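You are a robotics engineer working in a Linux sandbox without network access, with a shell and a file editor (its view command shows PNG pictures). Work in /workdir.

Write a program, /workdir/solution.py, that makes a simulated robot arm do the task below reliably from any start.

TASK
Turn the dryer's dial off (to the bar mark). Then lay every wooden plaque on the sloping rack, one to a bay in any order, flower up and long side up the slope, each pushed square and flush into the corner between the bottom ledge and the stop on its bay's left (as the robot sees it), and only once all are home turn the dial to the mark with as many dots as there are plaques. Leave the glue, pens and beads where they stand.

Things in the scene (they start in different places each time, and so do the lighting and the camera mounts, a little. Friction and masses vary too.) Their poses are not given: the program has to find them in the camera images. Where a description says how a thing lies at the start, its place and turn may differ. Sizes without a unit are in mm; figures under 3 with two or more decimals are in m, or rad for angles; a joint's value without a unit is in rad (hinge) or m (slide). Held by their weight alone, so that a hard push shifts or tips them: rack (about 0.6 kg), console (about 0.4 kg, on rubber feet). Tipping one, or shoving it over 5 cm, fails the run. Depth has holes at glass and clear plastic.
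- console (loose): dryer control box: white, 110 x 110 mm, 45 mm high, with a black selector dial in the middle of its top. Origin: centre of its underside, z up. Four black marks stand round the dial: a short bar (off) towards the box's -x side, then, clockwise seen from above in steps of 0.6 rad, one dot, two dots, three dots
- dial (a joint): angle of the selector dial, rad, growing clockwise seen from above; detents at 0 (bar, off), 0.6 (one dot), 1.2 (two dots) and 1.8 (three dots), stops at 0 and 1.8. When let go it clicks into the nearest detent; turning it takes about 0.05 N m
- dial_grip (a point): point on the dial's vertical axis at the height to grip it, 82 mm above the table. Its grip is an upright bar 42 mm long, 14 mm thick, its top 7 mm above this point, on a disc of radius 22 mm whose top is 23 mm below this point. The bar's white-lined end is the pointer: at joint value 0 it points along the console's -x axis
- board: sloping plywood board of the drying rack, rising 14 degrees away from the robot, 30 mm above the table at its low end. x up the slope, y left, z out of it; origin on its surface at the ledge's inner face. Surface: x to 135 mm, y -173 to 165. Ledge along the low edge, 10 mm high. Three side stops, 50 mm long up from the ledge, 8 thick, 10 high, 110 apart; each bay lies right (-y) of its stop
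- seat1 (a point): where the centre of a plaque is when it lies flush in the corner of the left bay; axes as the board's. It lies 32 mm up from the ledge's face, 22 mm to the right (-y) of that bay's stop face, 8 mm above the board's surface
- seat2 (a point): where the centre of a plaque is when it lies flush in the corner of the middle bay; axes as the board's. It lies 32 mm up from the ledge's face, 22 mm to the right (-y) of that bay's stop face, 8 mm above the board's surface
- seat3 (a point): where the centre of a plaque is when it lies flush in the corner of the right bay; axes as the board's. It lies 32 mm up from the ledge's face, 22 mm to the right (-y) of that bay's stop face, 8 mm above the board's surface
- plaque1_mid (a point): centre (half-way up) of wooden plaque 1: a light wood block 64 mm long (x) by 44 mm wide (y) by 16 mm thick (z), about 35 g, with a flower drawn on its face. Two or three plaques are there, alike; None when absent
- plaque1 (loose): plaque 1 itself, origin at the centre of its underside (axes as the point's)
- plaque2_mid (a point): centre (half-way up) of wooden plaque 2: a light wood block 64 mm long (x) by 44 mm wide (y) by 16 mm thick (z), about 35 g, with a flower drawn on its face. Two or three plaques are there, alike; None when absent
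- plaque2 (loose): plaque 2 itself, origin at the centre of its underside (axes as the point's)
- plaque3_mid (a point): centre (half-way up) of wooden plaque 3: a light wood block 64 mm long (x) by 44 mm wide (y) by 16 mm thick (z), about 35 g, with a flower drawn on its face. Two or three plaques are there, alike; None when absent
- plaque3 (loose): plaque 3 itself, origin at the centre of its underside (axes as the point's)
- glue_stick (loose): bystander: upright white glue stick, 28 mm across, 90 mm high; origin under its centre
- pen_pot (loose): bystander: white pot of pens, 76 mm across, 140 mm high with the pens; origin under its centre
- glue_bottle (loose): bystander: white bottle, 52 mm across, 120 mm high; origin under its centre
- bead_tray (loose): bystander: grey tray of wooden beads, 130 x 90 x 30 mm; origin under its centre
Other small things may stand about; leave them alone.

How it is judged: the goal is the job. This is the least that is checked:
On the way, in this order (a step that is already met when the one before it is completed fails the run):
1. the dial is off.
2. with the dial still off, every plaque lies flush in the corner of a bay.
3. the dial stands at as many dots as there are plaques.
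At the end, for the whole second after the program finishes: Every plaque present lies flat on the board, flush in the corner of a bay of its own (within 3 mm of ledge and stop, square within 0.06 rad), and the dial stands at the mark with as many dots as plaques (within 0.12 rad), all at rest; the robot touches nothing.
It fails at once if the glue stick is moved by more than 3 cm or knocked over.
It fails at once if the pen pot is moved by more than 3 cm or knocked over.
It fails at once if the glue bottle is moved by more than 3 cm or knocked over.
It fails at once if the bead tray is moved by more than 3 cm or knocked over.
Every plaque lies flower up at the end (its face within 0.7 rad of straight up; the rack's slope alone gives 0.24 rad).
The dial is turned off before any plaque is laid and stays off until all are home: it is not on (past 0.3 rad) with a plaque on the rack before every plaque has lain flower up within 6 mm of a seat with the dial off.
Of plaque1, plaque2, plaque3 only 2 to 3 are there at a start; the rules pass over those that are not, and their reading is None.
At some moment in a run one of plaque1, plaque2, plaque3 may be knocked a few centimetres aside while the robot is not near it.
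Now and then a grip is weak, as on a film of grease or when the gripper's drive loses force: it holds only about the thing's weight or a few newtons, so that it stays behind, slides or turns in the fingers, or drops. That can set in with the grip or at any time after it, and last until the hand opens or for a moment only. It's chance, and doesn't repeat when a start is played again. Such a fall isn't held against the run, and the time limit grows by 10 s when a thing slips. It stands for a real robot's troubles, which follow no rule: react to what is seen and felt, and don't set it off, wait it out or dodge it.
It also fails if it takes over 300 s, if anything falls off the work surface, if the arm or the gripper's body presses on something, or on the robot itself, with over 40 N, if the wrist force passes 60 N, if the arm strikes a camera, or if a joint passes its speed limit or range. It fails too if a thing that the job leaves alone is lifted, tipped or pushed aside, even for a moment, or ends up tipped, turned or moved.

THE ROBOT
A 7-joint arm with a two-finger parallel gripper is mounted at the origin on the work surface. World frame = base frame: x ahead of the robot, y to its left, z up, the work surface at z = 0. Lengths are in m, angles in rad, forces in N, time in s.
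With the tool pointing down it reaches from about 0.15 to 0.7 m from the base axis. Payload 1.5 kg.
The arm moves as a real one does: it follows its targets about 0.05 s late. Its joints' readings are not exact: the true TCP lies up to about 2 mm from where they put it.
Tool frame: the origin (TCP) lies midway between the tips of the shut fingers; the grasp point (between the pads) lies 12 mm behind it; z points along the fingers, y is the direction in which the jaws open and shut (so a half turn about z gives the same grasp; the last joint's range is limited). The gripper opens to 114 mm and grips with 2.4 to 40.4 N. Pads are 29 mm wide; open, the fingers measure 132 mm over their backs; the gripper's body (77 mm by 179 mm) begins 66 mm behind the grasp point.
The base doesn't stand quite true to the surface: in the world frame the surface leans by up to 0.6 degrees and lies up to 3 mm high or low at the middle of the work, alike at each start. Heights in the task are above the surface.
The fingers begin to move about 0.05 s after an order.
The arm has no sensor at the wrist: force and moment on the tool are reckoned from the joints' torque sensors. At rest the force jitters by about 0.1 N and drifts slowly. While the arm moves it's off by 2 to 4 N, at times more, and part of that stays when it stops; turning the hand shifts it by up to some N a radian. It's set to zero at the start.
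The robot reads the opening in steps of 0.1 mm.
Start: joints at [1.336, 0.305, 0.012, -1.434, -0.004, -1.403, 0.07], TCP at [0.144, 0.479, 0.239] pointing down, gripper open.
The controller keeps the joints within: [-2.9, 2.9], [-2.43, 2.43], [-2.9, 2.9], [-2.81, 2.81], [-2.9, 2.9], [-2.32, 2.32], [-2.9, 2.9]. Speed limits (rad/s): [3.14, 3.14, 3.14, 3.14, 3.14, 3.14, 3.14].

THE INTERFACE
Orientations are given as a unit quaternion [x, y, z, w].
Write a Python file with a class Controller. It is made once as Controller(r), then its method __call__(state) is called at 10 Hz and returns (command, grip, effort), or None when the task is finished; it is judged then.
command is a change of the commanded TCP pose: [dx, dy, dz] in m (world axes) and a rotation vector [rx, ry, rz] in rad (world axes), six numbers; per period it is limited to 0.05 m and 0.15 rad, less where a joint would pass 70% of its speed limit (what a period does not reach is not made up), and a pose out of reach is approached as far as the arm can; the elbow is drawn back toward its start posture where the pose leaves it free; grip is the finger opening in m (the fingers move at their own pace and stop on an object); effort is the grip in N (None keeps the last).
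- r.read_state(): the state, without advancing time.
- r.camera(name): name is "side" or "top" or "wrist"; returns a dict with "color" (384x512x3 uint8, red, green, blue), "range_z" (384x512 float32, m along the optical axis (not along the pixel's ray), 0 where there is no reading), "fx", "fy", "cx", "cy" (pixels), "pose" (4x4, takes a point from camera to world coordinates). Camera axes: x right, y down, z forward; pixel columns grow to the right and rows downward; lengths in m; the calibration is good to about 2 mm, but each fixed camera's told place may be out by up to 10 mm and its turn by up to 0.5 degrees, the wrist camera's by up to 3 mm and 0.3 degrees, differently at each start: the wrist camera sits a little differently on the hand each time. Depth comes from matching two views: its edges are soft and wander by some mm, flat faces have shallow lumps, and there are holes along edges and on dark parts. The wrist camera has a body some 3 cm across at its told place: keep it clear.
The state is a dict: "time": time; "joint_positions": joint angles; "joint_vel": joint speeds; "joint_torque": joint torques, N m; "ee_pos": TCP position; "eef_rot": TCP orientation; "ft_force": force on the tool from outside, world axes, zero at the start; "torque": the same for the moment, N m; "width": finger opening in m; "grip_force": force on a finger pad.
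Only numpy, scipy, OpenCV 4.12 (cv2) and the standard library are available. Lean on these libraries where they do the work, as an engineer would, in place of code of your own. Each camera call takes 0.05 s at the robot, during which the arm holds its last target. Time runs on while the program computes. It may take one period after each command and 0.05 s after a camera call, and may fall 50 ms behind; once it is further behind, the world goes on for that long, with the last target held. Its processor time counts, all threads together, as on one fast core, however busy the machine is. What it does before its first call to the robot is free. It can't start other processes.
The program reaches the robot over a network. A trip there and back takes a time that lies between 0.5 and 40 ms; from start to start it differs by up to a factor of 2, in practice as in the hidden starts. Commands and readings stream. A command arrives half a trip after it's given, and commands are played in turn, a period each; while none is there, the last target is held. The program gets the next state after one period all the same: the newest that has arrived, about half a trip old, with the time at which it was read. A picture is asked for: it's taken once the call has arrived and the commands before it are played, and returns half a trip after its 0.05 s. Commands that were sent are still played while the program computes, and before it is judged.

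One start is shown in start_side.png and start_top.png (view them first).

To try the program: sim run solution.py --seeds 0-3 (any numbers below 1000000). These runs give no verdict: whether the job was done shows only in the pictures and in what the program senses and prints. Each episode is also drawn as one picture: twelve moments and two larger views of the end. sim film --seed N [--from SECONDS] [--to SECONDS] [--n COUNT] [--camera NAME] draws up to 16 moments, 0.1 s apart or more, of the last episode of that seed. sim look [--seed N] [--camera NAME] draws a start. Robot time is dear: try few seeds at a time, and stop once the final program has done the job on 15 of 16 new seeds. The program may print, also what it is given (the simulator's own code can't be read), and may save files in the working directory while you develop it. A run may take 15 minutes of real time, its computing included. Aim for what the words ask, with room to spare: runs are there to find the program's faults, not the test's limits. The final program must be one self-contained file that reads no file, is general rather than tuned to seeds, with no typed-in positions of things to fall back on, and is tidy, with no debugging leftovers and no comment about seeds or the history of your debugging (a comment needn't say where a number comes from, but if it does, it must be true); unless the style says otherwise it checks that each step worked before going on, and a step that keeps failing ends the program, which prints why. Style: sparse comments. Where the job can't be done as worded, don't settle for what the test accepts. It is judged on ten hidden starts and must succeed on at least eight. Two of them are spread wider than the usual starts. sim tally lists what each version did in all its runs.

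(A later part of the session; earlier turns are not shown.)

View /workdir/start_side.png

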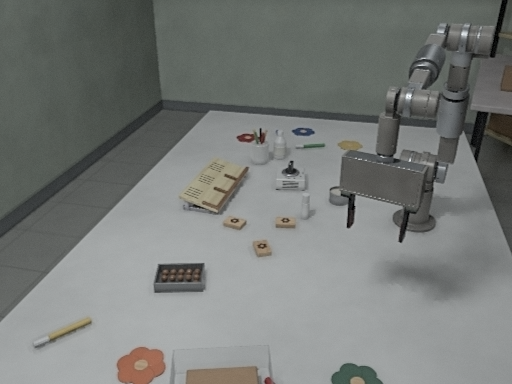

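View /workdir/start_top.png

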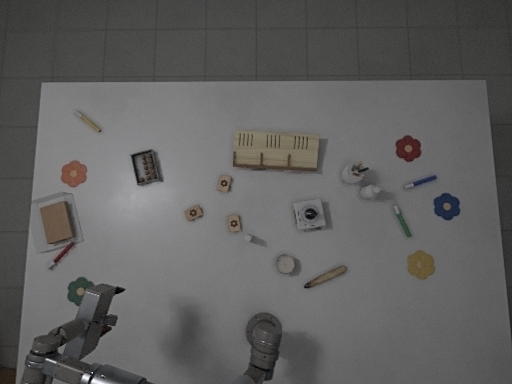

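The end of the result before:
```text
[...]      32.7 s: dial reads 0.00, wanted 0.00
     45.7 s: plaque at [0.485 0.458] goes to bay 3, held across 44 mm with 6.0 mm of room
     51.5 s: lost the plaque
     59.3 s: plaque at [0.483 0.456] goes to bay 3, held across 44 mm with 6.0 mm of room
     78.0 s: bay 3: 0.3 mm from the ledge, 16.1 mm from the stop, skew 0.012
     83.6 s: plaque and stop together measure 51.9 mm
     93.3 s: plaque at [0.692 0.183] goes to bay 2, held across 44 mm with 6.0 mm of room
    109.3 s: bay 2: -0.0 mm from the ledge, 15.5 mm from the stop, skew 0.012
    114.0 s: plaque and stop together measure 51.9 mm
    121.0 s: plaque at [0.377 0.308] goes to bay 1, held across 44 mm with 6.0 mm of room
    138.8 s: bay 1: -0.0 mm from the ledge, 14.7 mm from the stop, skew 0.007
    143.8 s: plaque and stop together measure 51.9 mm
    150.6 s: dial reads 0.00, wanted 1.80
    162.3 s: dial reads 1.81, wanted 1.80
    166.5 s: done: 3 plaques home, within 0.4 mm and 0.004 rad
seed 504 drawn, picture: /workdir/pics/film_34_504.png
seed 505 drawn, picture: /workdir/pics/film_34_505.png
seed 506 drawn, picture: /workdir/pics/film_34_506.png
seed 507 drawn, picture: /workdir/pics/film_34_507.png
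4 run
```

```bash
cd /workdir; sim run solution.py --seeds 508-511; sim run solution.py --seeds 512-515; python3 - <<'E'
import cv2,glob,numpy as np
ims=[];tops=[]
for s in range(500,516):
    im=cv2.imread(glob.glob(f'pics/film_*_{s}.png')[-1])
    w=im[675:1000,50:560].copy();cv2.putText(w,str(s),(5,320),0,.8,(0,0,255),2);ims.append(w)
cv2.imwrite('m.png',np.vstack([np.hstack(ims[k*4:k*4+4]) for k in range(4)]))
E
```

View /workdir/m.png

```text
seed 508: ran (137.95 s, 1.5 s of it while the program computed)
  peaks (forces smoothed over 0.04 s; joint_speed as a share of its limit): {'wrist_N': 14.22, 'joint_speed': 0.5}
  printed:
     17.1 s: dial reads 1.22, wanted 0.00
     29.0 s: dial reads -0.01, wanted 0.00
     41.8 s: plaque at [0.366 0.425] goes to bay 2, held across 44 mm with 6.0 mm of room
     48.6 s: lost the plaque
     56.7 s: plaque at [0.365 0.425] goes to bay 2, held across 44 mm with 6.0 mm of room
     74.5 s: bay 2: 0.5 mm from the ledge, 15.5 mm from the stop, skew -0.012
     79.6 s: plaque and stop together measure 51.9 mm
     88.5 s: plaque at [0.538 0.244] goes to bay 1, held across 44 mm with 6.0 mm of room
    104.3 s: bay 1: 0.6 mm from the ledge, 15.6 mm from the stop, skew -0.017
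    109.4 s: plaque and stop together measure 51.9 mm
    123.6 s: dial reads -0.01, wanted 1.20
    134.3 s: dial reads 1.22, wanted 1.20
    136.5 s: done: 2 plaques home, within 0.5 mm and 0.005 rad
seed 509: ran (146.92 s, 2.0 s of it while the program computed)
  peaks (forces smoothed over 0.04 s; joint_speed as a share of its limit): {'wrist_N': 14.13, 'joint_speed': 0.46}
  printed:
     18.5 s: dial reads 0.62, wanted 0.00
     29.3 s: dial reads 0.01, wanted 0.00
     42.2 s: plaque at [0.353 0.376] goes to bay 3, held across 44 mm with 6.0 mm of room
     59.8 s: bay 3: -0.1 mm from the ledge, 16.3 mm from the stop, skew -0.003
     65.4 s: plaque and stop together measure 52.0 mm
     71.7 s: plaque at [0.629 0.299] goes to bay 2, held across 44 mm with 6.0 mm of room
     88.9 s: bay 2: 0.4 mm from the ledge, 16.0 mm from the stop, skew 0.006
     94.1 s: plaque and stop together measure 51.9 mm
     99.8 s: plaque at [0.436 0.287] goes to bay 1, held across 44 mm with 6.0 mm of room
    117.0 s: bay 1: -0.1 mm from the ledge, 15.3 mm from the stop, skew -0.000
    122.2 s: plaque and stop together measure 51.9 mm
    129.5 s: dial reads 0.01, wanted 1.80
    141.5 s: dial reads 1.80, wanted 1.80
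    145.4 s: done: 3 plaques home, within 0.3 mm and 0.004 rad
seed 510: ran (148.0 s, 1.88 s of it while the program computed)
  peaks (forces smoothed over 0.04 s; joint_speed as a share of its limit): {'wrist_N': 13.57, 'joint_speed': 0.48}
  printed:
     20.2 s: dial reads 1.21, wanted 0.00
     31.5 s: dial reads -0.01, wanted 0.00
     44.2 s: plaque at [0.54  0.322] goes to bay 3, held across 44 mm with 6.0 mm of room
     62.0 s: bay 3: -0.2 mm from the ledge, 16.3 mm from the stop, skew 0.004
     68.0 s: plaque and stop together measure 51.9 mm
     74.0 s: plaque at [0.507 0.119] goes to bay 2, held across 44 mm with 6.0 mm of room
     90.5 s: bay 2: -0.0 mm from the ledge, 15.9 mm from the stop, skew -0.000
     95.6 s: plaque and stop together measure 51.9 mm
    101.9 s: plaque at [0.627 0.326] goes to bay 1, held across 44 mm with 6.0 mm of room
    119.4 s: bay 1: 0.8 mm from the ledge, 15.8 mm from the stop, skew -0.003
    124.9 s: plaque and stop together measure 51.9 mm
    132.1 s: dial reads -0.01, wanted 1.80
    143.5 s: dial reads 1.83, wanted 1.80
    146.5 s: done: 3 plaques home, within 0.6 mm and 0.004 rad
seed 511: ran (152.03 s, 2.04 s of it while the program computed)
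  peaks (forces smoothed over 0.04 s; joint_speed as a share of its limit): {'wrist_N': 12.78, 'joint_speed': 0.46}
  printed:
     19.6 s: dial reads 1.81, wanted 0.00
     32.4 s: dial reads -0.01, wanted 0.00
     45.4 s: plaque at [0.592 0.326] goes to bay 3, held across 44 mm with 6.0 mm of room
     63.7 s: bay 3: 0.1 mm from the ledge, 16.4 mm from the stop, skew -0.009
     69.3 s: plaque and stop together measure 51.9 mm
     75.4 s: plaque at [0.49  0.417] goes to bay 2, held across 44 mm with 6.0 mm of room
     92.8 s: bay 2: -0.2 mm from the ledge, 15.9 mm from the stop, skew 0.000
     97.6 s: plaque and stop together measure 51.9 mm
    102.9 s: plaque at [0.521 0.274] goes to bay 1, held across 44 mm with 6.0 mm of room
    121.0 s: bay 1: -0.8 mm from the ledge, 15.3 mm from the stop, skew 0.003
    126.5 s: plaque and stop together measure 51.9 mm
    133.8 s: dial reads -0.00, wanted 1.80
    146.3 s: dial reads 1.82, wanted 1.80
    150.5 s: done: 3 plaques home, within 0.5 mm and 0.013 rad
seed 508 drawn, picture: /workdir/pics/film_38_508.png
seed 509 drawn, picture: /workdir/pics/film_38_509.png
seed 510 drawn, picture: /workdir/pics/film_38_510.png
seed 511 drawn, picture: /workdir/pics/film_38_511.png
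4 run
seed 512: ran (116.0 s, 1.38 s of it while the program computed)
  peaks (forces smoothed over 0.04 s; joint_speed as a share of its limit): {'wrist_N': 14.15, 'joint_speed': 0.55}
  printed:
     16.1 s: dial reads 0.58, wanted 0.00
     26.8 s: dial reads -0.00, wanted 0.00
     39.2 s: plaque at [0.388 0.156] goes to bay 2, held across 44 mm with 6.0 mm of room
     55.0 s: bay 2: 0.7 mm from the ledge, 16.1 mm from the stop, skew 0.003
     59.7 s: plaque and stop together measure 51.9 mm
     65.3 s: plaque at [0.539 0.259] goes to bay 1, held across 44 mm with 6.0 mm of room
     82.3 s: bay 1: 0.1 mm from the ledge, 15.5 mm from the stop, skew -0.004
     87.8 s: plaque and stop together measure 51.9 mm
    101.2 s: dial reads 0.00, wanted 1.20
    112.0 s: dial reads 1.23, wanted 1.20
    114.5 s: done: 2 plaques home, within 0.1 mm and 0.010 rad
seed 513: ran (143.21 s, 1.76 s of it while the program computed)
  peaks (forces smoothed over 0.04 s; joint_speed as a share of its limit): {'wrist_N': 14.43, 'joint_speed': 0.47}
  printed:
     19.2 s: dial reads 0.90, wanted 0.00
     30.7 s: dial reads 0.01, wanted 0.00
     43.0 s: plaque at [0.41  0.318] goes to bay 3, held across 44 mm with 6.0 mm of room
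     60.6 s: bay 3: 0.0 mm from the ledge, 15.8 mm from the stop, skew -0.009
     66.3 s: plaque and stop together measure 51.9 mm
     72.2 s: plaque at [0.653 0.212] goes to bay 2, held across 44 mm with 4.9 mm of room
     87.6 s: bay 2: 0.4 mm from the ledge, 15.7 mm from the stop, skew 0.004
     92.8 s: plaque and stop together measure 51.9 mm
     98.6 s: plaque at [0.583 0.371] goes to bay 1, held across 44 mm with 6.0 mm of room
    115.4 s: bay 1: 0.6 mm from the ledge, 15.0 mm from the stop, skew 0.007
    120.9 s: plaque and stop together measure 51.9 mm
    127.6 s: dial reads 0.00, wanted 1.80
    139.2 s: dial reads 1.81, wanted 1.80
    141.7 s: done: 3 plaques home, within 0.3 mm and 0.004 rad
seed 514: ran (121.39 s, 1.48 s of it while the program computed)
  peaks (forces smoothed over 0.04 s; joint_speed as a share of its limit): {'wrist_N': 13.15, 'joint_speed': 0.5}
  printed:
     18.4 s: dial reads 1.19, wanted 0.00
     29.5 s: dial reads 0.01, wanted 0.00
     42.0 s: plaque at [0.384 0.389] goes to bay 2, held across 44 mm with 6.0 mm of room
     58.2 s: bay 2: -0.4 mm from the ledge, 15.8 mm from the stop, skew 0.003
     62.9 s: plaque and stop together measure 51.9 mm
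     68.7 s: plaque at [0.503 0.357] goes to bay 1, held across 44 mm with 6.0 mm of room
     86.6 s: bay 1: -0.0 mm from the ledge, 15.0 mm from the stop, skew -0.001
     92.5 s: plaque and stop together measure 51.9 mm
    106.3 s: dial reads 0.00, wanted 1.20
    117.1 s: dial reads 1.22, wanted 1.20
    119.9 s: done: 2 plaques home, within 0.3 mm and 0.006 rad
seed 515: ran (167.71 s, 1.97 s of it while the program computed)
  peaks (forces smoothed over 0.04 s; joint_speed as a share of its limit): {'wrist_N': 14.88, 'joint_speed': 0.46}
  printed:
     20.8 s: dial reads 1.24, wanted 0.00
     32.4 s: dial reads 0.00, wanted 0.00
     44.3 s: plaque at [0.514 0.198] goes to bay 3, held across 44 mm with 6.0 mm of room
     61.3 s: bay 3: 0.1 mm from the ledge, 16.3 mm from the stop, skew -0.002
     67.8 s: plaque and stop together measure 51.9 mm
     74.2 s: plaque at [0.482 0.517] goes to bay 2, held across 44 mm with 6.0 mm of room
     81.5 s: lost the plaque
     89.6 s: plaque at [0.48  0.515] goes to bay 2, held across 44 mm with 6.0 mm of room
    108.4 s: bay 2: 0.1 mm from the ledge, 16.0 mm from the stop, skew 0.006
    113.6 s: plaque and stop together measure 51.9 mm
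    122.2 s: plaque at [0.597 0.306] goes to bay 1, held across 44 mm with 6.0 mm of room
    138.7 s: bay 1: -0.2 mm from the ledge, 15.6 mm from the stop, skew 0.000
    144.2 s: plaque and stop together measure 51.9 mm
    151.5 s: dial reads 0.00, wanted 1.80
    163.0 s: dial reads 1.81, wanted 1.80
    166.2 s: done: 3 plaques home, within 0.2 mm and 0.002 rad
seed 512 drawn, picture: /workdir/pics/film_42_512.png
seed 513 drawn, picture: /workdir/pics/film_42_513.png
seed 514 drawn, picture: /workdir/pics/film_42_514.png
seed 515 drawn, picture: /workdir/pics/film_42_515.png
4 run
```

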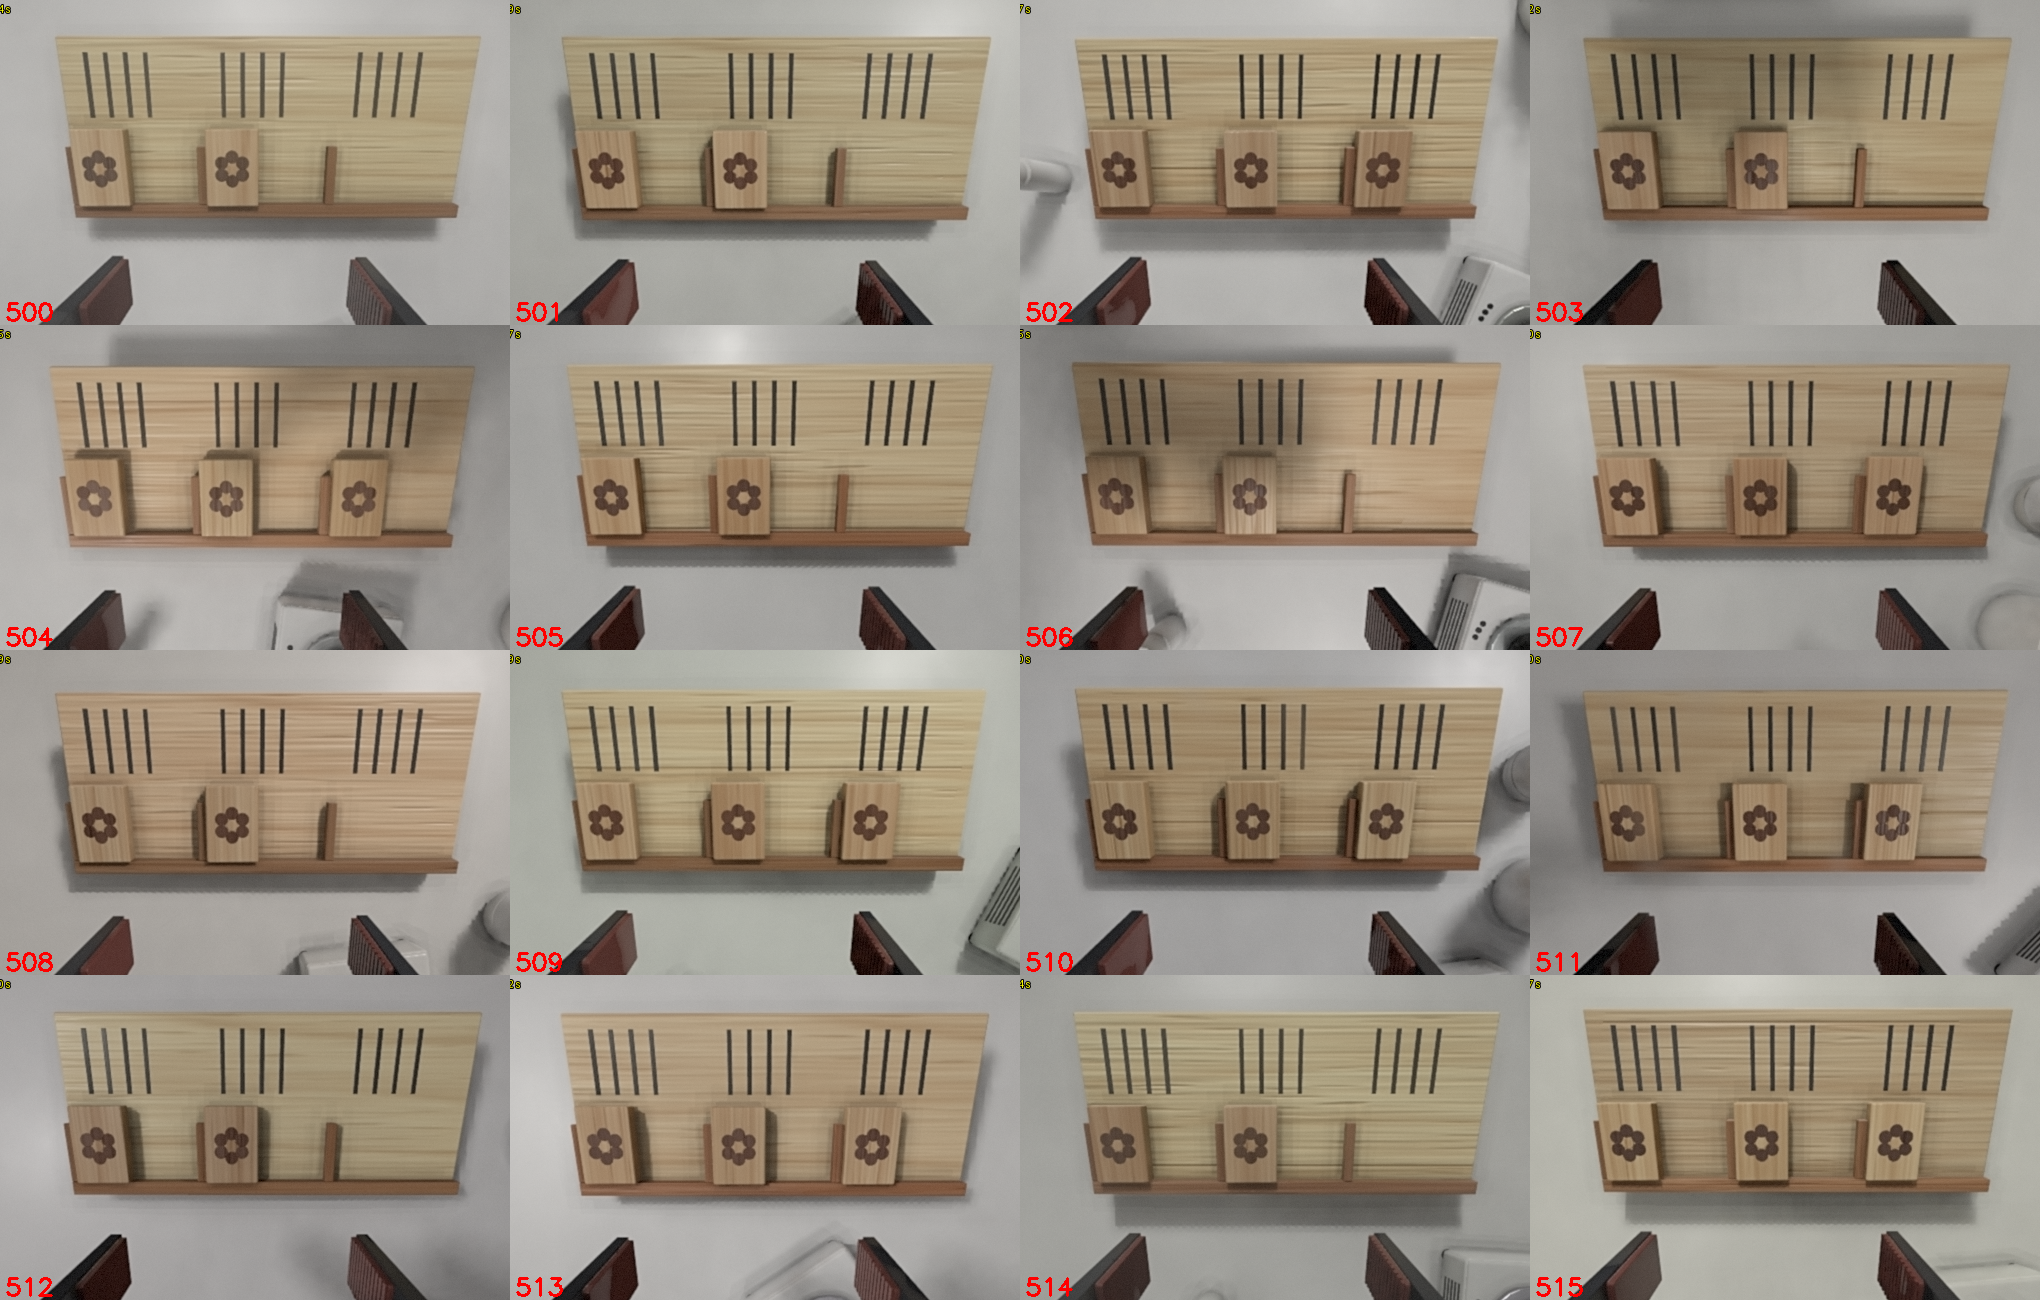

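```bash
cd /workdir; sim film --seed 513 --from 12 --to 30.6 --n 12 --camera wrist; python3 - <<'E'
import cv2,glob,numpy as np,subprocess
ims=[]
for s in range(500,516):
    im=cv2.imread(sorted(glob.glob(f'pics/film_*_{s}.png'),key=lambda f:int(f.split('_')[1]))[0])
    p=subprocess.run(f'sim look --seed {s} --camera top',shell=True,capture_output=True,text=True).stdout.split()[-1]
    a=cv2.imread(p);b=cv2.resize(im[675:1125,600:],(512,384),interpolation=cv2.INTER_AREA)
    w=np.hstack([a[105:295,130:385],b[105:295,130:385]]);cv2.putText(w,str(s),(5,185),0,.6,(0,0,255),2);ims.append(w)
cv2.imwrite('m2.png',cv2.resize(np.vstack([np.hstack(ims[k*2:k*2+2]) for k in range(8)]),None,fx=1.3,fy=1.3))
E
ls -t pics | grep film | head -1; cp pics/$(ls -t pics | grep film | head -1) m.png
```

View /workdir/m.png

View /workdir/m2.png

```text
picture: /workdir/pics/part_0_513.png
film_42_515.png
```

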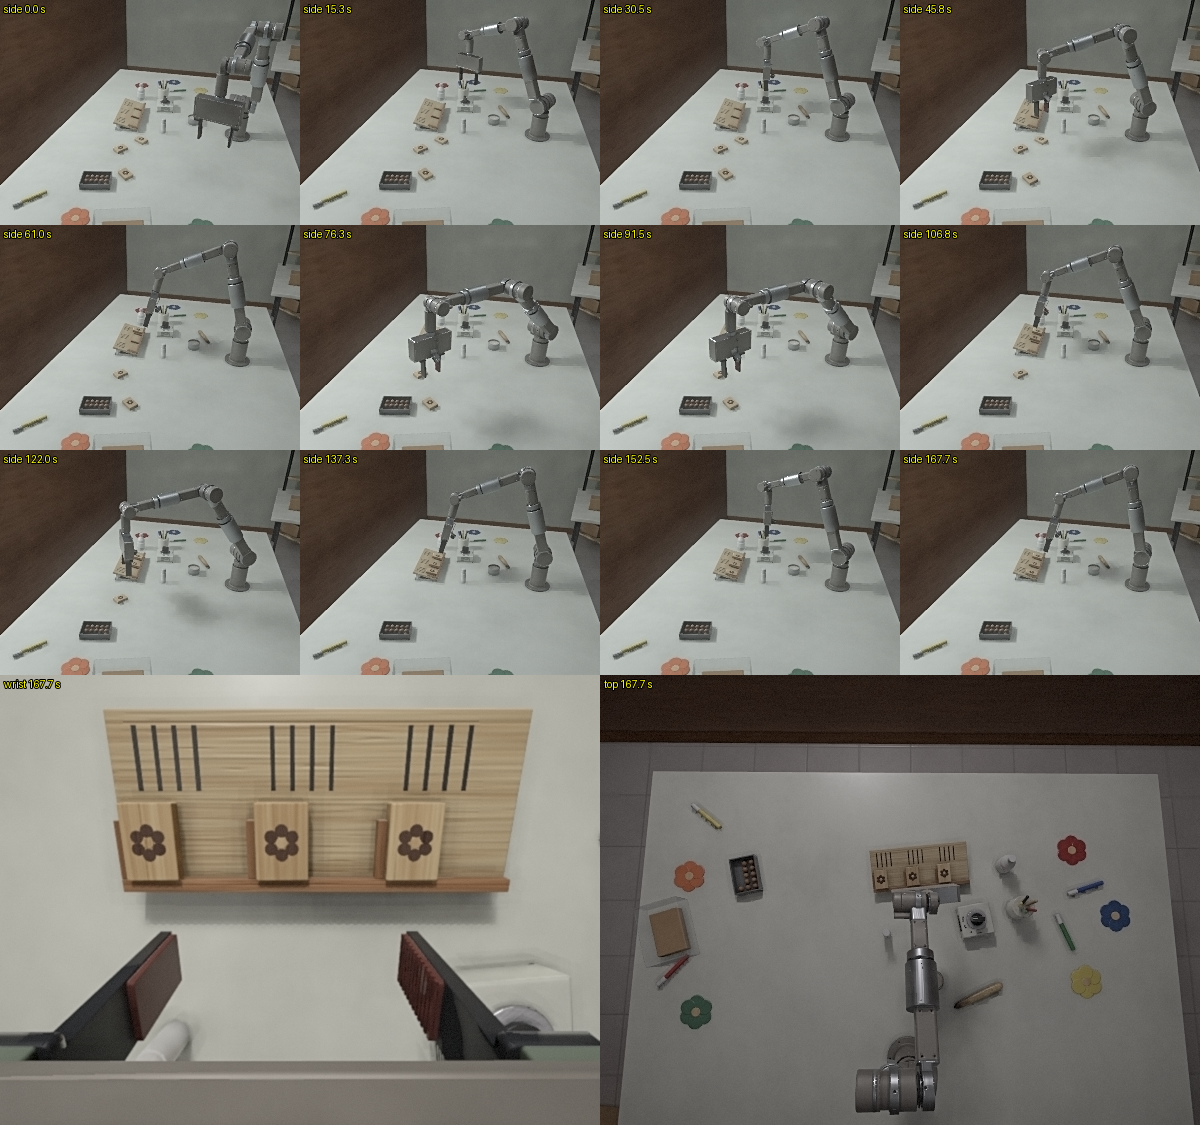

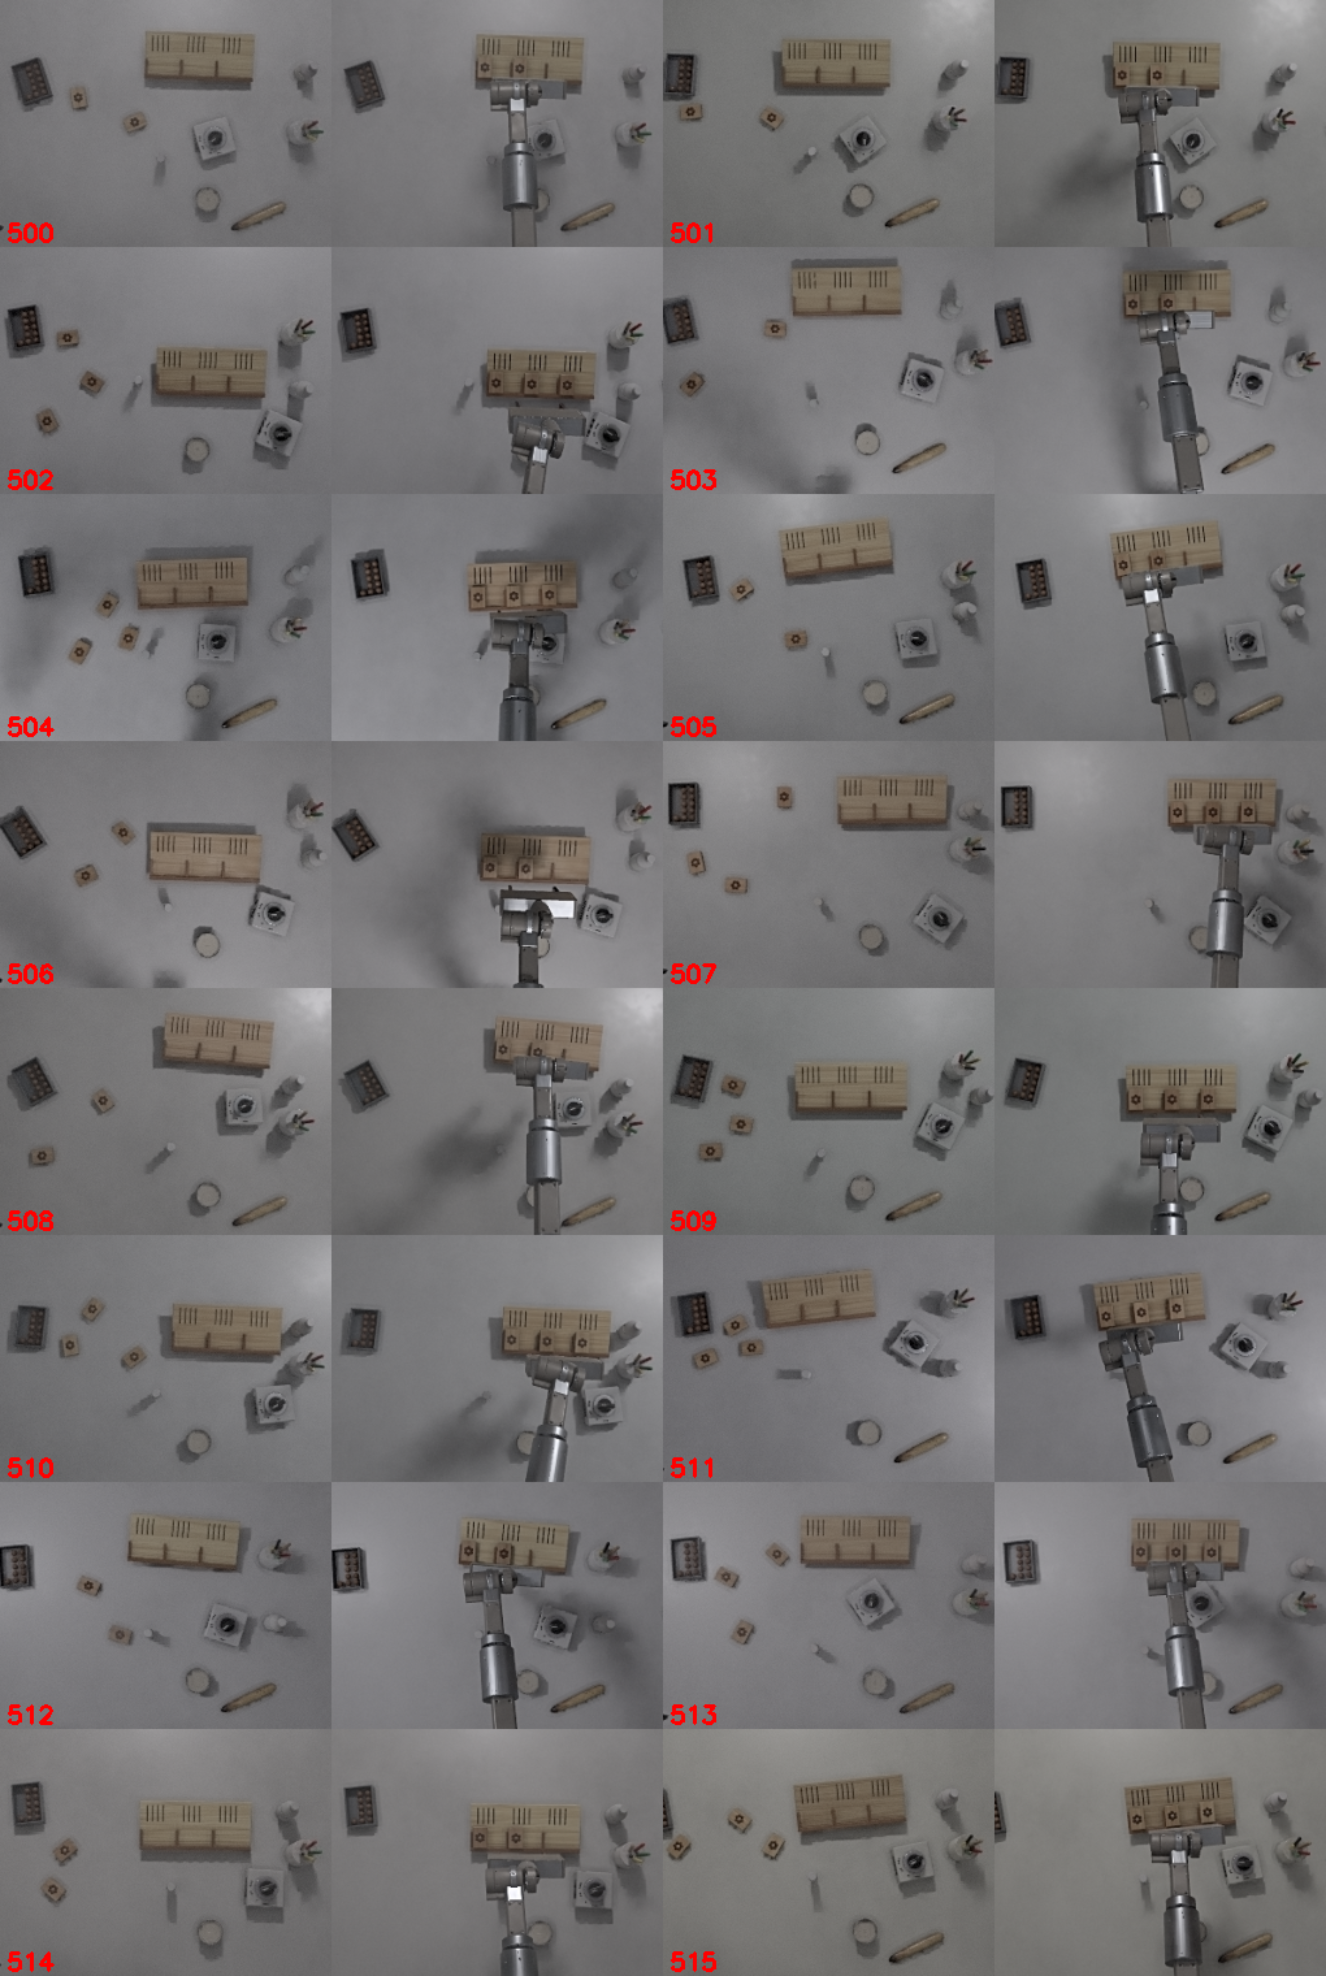

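View /workdir/pics/part_0_513.png

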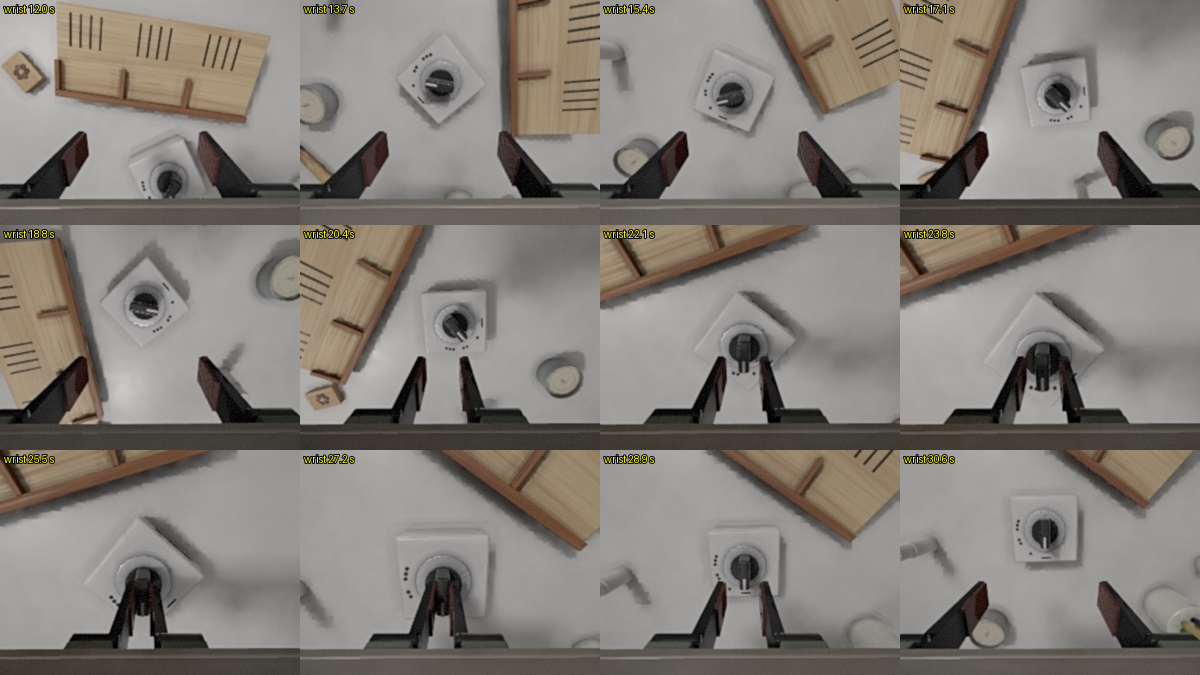

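```bash
cd /workdir; sim tally | tail -25; grep -n "#\|open(\|seed" solution.py | grep -v -- "-----"; wc -l solution.py; sha256sum solution.py; rm -rf rec d __pycache__ dev.py drop.py
```

```text
version 1, probe.py: 1 runs, on seeds 0; peak wrist force 0 N, highest fall 0 mm, largest shift of a thing to be left alone 0 mm
version 2, probe.py: 2 runs, on seeds 0,5; peak wrist force 5 N, highest fall 0 mm, largest shift of a thing to be left alone 0 mm
version 3, dev.py: 1 runs, on seeds 0; peak wrist force 4 N, highest fall 0 mm, largest shift of a thing to be left alone 0 mm
version 4, dev.py: 1 runs, on seeds 0; peak wrist force 7 N, highest fall 0 mm, largest shift of a thing to be left alone 0 mm
version 5, dev.py: 3 runs, on seeds 0-2; peak wrist force 14 N, highest fall 0 mm, largest shift of a thing to be left alone 0 mm
version 6, dev.py: 4 runs, on seeds 3-6; peak wrist force 15 N, highest fall 0 mm, largest shift of a thing to be left alone 0 mm
version 7, drop.py: 4 runs, on seeds 10-13; peak wrist force 14 N, highest fall 29 mm, largest shift of a thing to be left alone 0 mm
version 8, dev.py: 4 runs, on seeds 12-15; peak wrist force 15 N, highest fall 0 mm, largest shift of a thing to be left alone 0 mm
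version 9, dev.py: 4 runs, on seeds 16,23,28,33; peak wrist force 16 N, highest fall 0 mm, largest shift of a thing to be left alone 0 mm
version 10, drop.py: 2 runs, on seeds 19-20; peak wrist force 13 N, highest fall 29 mm, largest shift of a thing to be left alone 0 mm
version 11, solution.py as it stands: 16 runs, on seeds 500-515; peak wrist force 15 N, highest fall 3 mm, largest shift of a thing to be left alone 0 mm
187:        # Glare adds white, so taking blue from red keeps dark print on wood dark.
582:            # A small error is mostly joint friction, which the arm works off by itself.
787:                # Leaning on the dial keeps the light console from turning with it.
1003 solution.py
54a4fe219efb3d2d2d8f6eae4143fee643d2d0048366c2225116356094aa2cce  solution.py
```

```bash
cd /workdir; grep -E "^\s*def |^class " solution.py | sed 's/(.*//' | sort | uniq -d; sed -n 1,32p solution.py; python3 -c "import solution"; rm -rf __pycache__
```

```text
    def __init__
"""Dial off, plaques into the corners of the rack's bays, dial to the number of plaques.

The top camera only says where to look; everything that is touched is measured with the
wrist camera. Poses are 4x4 matrices; a plaque's origin is the centre of its underside.
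"""
import itertools

import cv2
import numpy as np
from scipy import ndimage, optimize, special
from scipy.spatial import cKDTree
from scipy.spatial.transform import Rotation

LENGTH, WIDTH, THICK = 0.064, 0.044, 0.016
SLOPE, BOARD_LOW = np.radians(14), 0.030
BOARD_X, BOARD_Y = (-0.012, 0.135), (-0.173, 0.165)
STOP_FACES, STOP_THICK = (0.157, 0.047, -0.063), 0.008
SLOTS = np.array([[0.0978, 0.008 + 0.110 * bay + 0.016 * k]
                  for bay in (-1, 0, 1) for k in (-1.5, -0.5, 0.5, 1.5)])
CONSOLE_TOP, BAR_TOP, BAR_THICK, DETENT, MARK_RADIUS = 0.045, 0.089, 0.014, 0.6, 0.0455

OPEN, PAD_HALF, FINGER, BODY_BACK = 0.114, 0.015, 0.009, 0.078
TRAVEL_Z, HIGH_REACH = 0.17, 0.70
TIP_GAP = 0.004
FLUSH, SQUARE, SLACK = 0.0011, 0.03, 1.6
DOWN = np.diag([1.0, -1.0, -1.0, 1.0])


class Failure(Exception):
    """A step that could not be made to work."""
```

```bash
cd /workdir; grep -c BOARD_LOW solution.py; sed -i 's/^SLOPE, BOARD_LOW = np.radians(14), 0.030/SLOPE = np.radians(14)/' solution.py; sim run solution.py --seeds 516; sim tally | tail -1
```

```text
1
seed 516: ran (144.97 s, 1.81 s of it while the program computed)
  peaks (forces smoothed over 0.04 s; joint_speed as a share of its limit): {'wrist_N': 14.1, 'joint_speed': 0.54}
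  printed:
     19.1 s: dial reads 1.80, wanted 0.00
     31.7 s: dial reads 0.00, wanted 0.00
     43.7 s: plaque at [0.462 0.114] goes to bay 3, held across 44 mm with 6.0 mm of room
     59.4 s: bay 3: 0.9 mm from the ledge, 16.9 mm from the stop, skew 0.011
     64.8 s: plaque and stop together measure 51.9 mm
     70.7 s: plaque at [0.602 0.159] goes to bay 2, held across 44 mm with 6.0 mm of room
     87.4 s: bay 2: -0.3 mm from the ledge, 16.2 mm from the stop, skew -0.000
     92.6 s: plaque and stop together measure 51.9 mm
     98.8 s: plaque at [0.417 0.431] goes to bay 1, held across 44 mm with 6.0 mm of room
    116.8 s: bay 1: -0.3 mm from the ledge, 15.7 mm from the stop, skew -0.001
    121.9 s: plaque and stop together measure 51.9 mm
    128.8 s: dial reads -0.00, wanted 1.80
    140.3 s: dial reads 1.80, wanted 1.80
    143.4 s: done: 3 plaques home, within 0.3 mm and 0.005 rad
seed 516 drawn, picture: /workdir/pics/film_43_516.png
1 run
version 12, solution.py as it stands: 1 runs, on seeds 516; peak wrist force 14 N, highest fall 0 mm, largest shift of a thing to be left alone 0 mm
```

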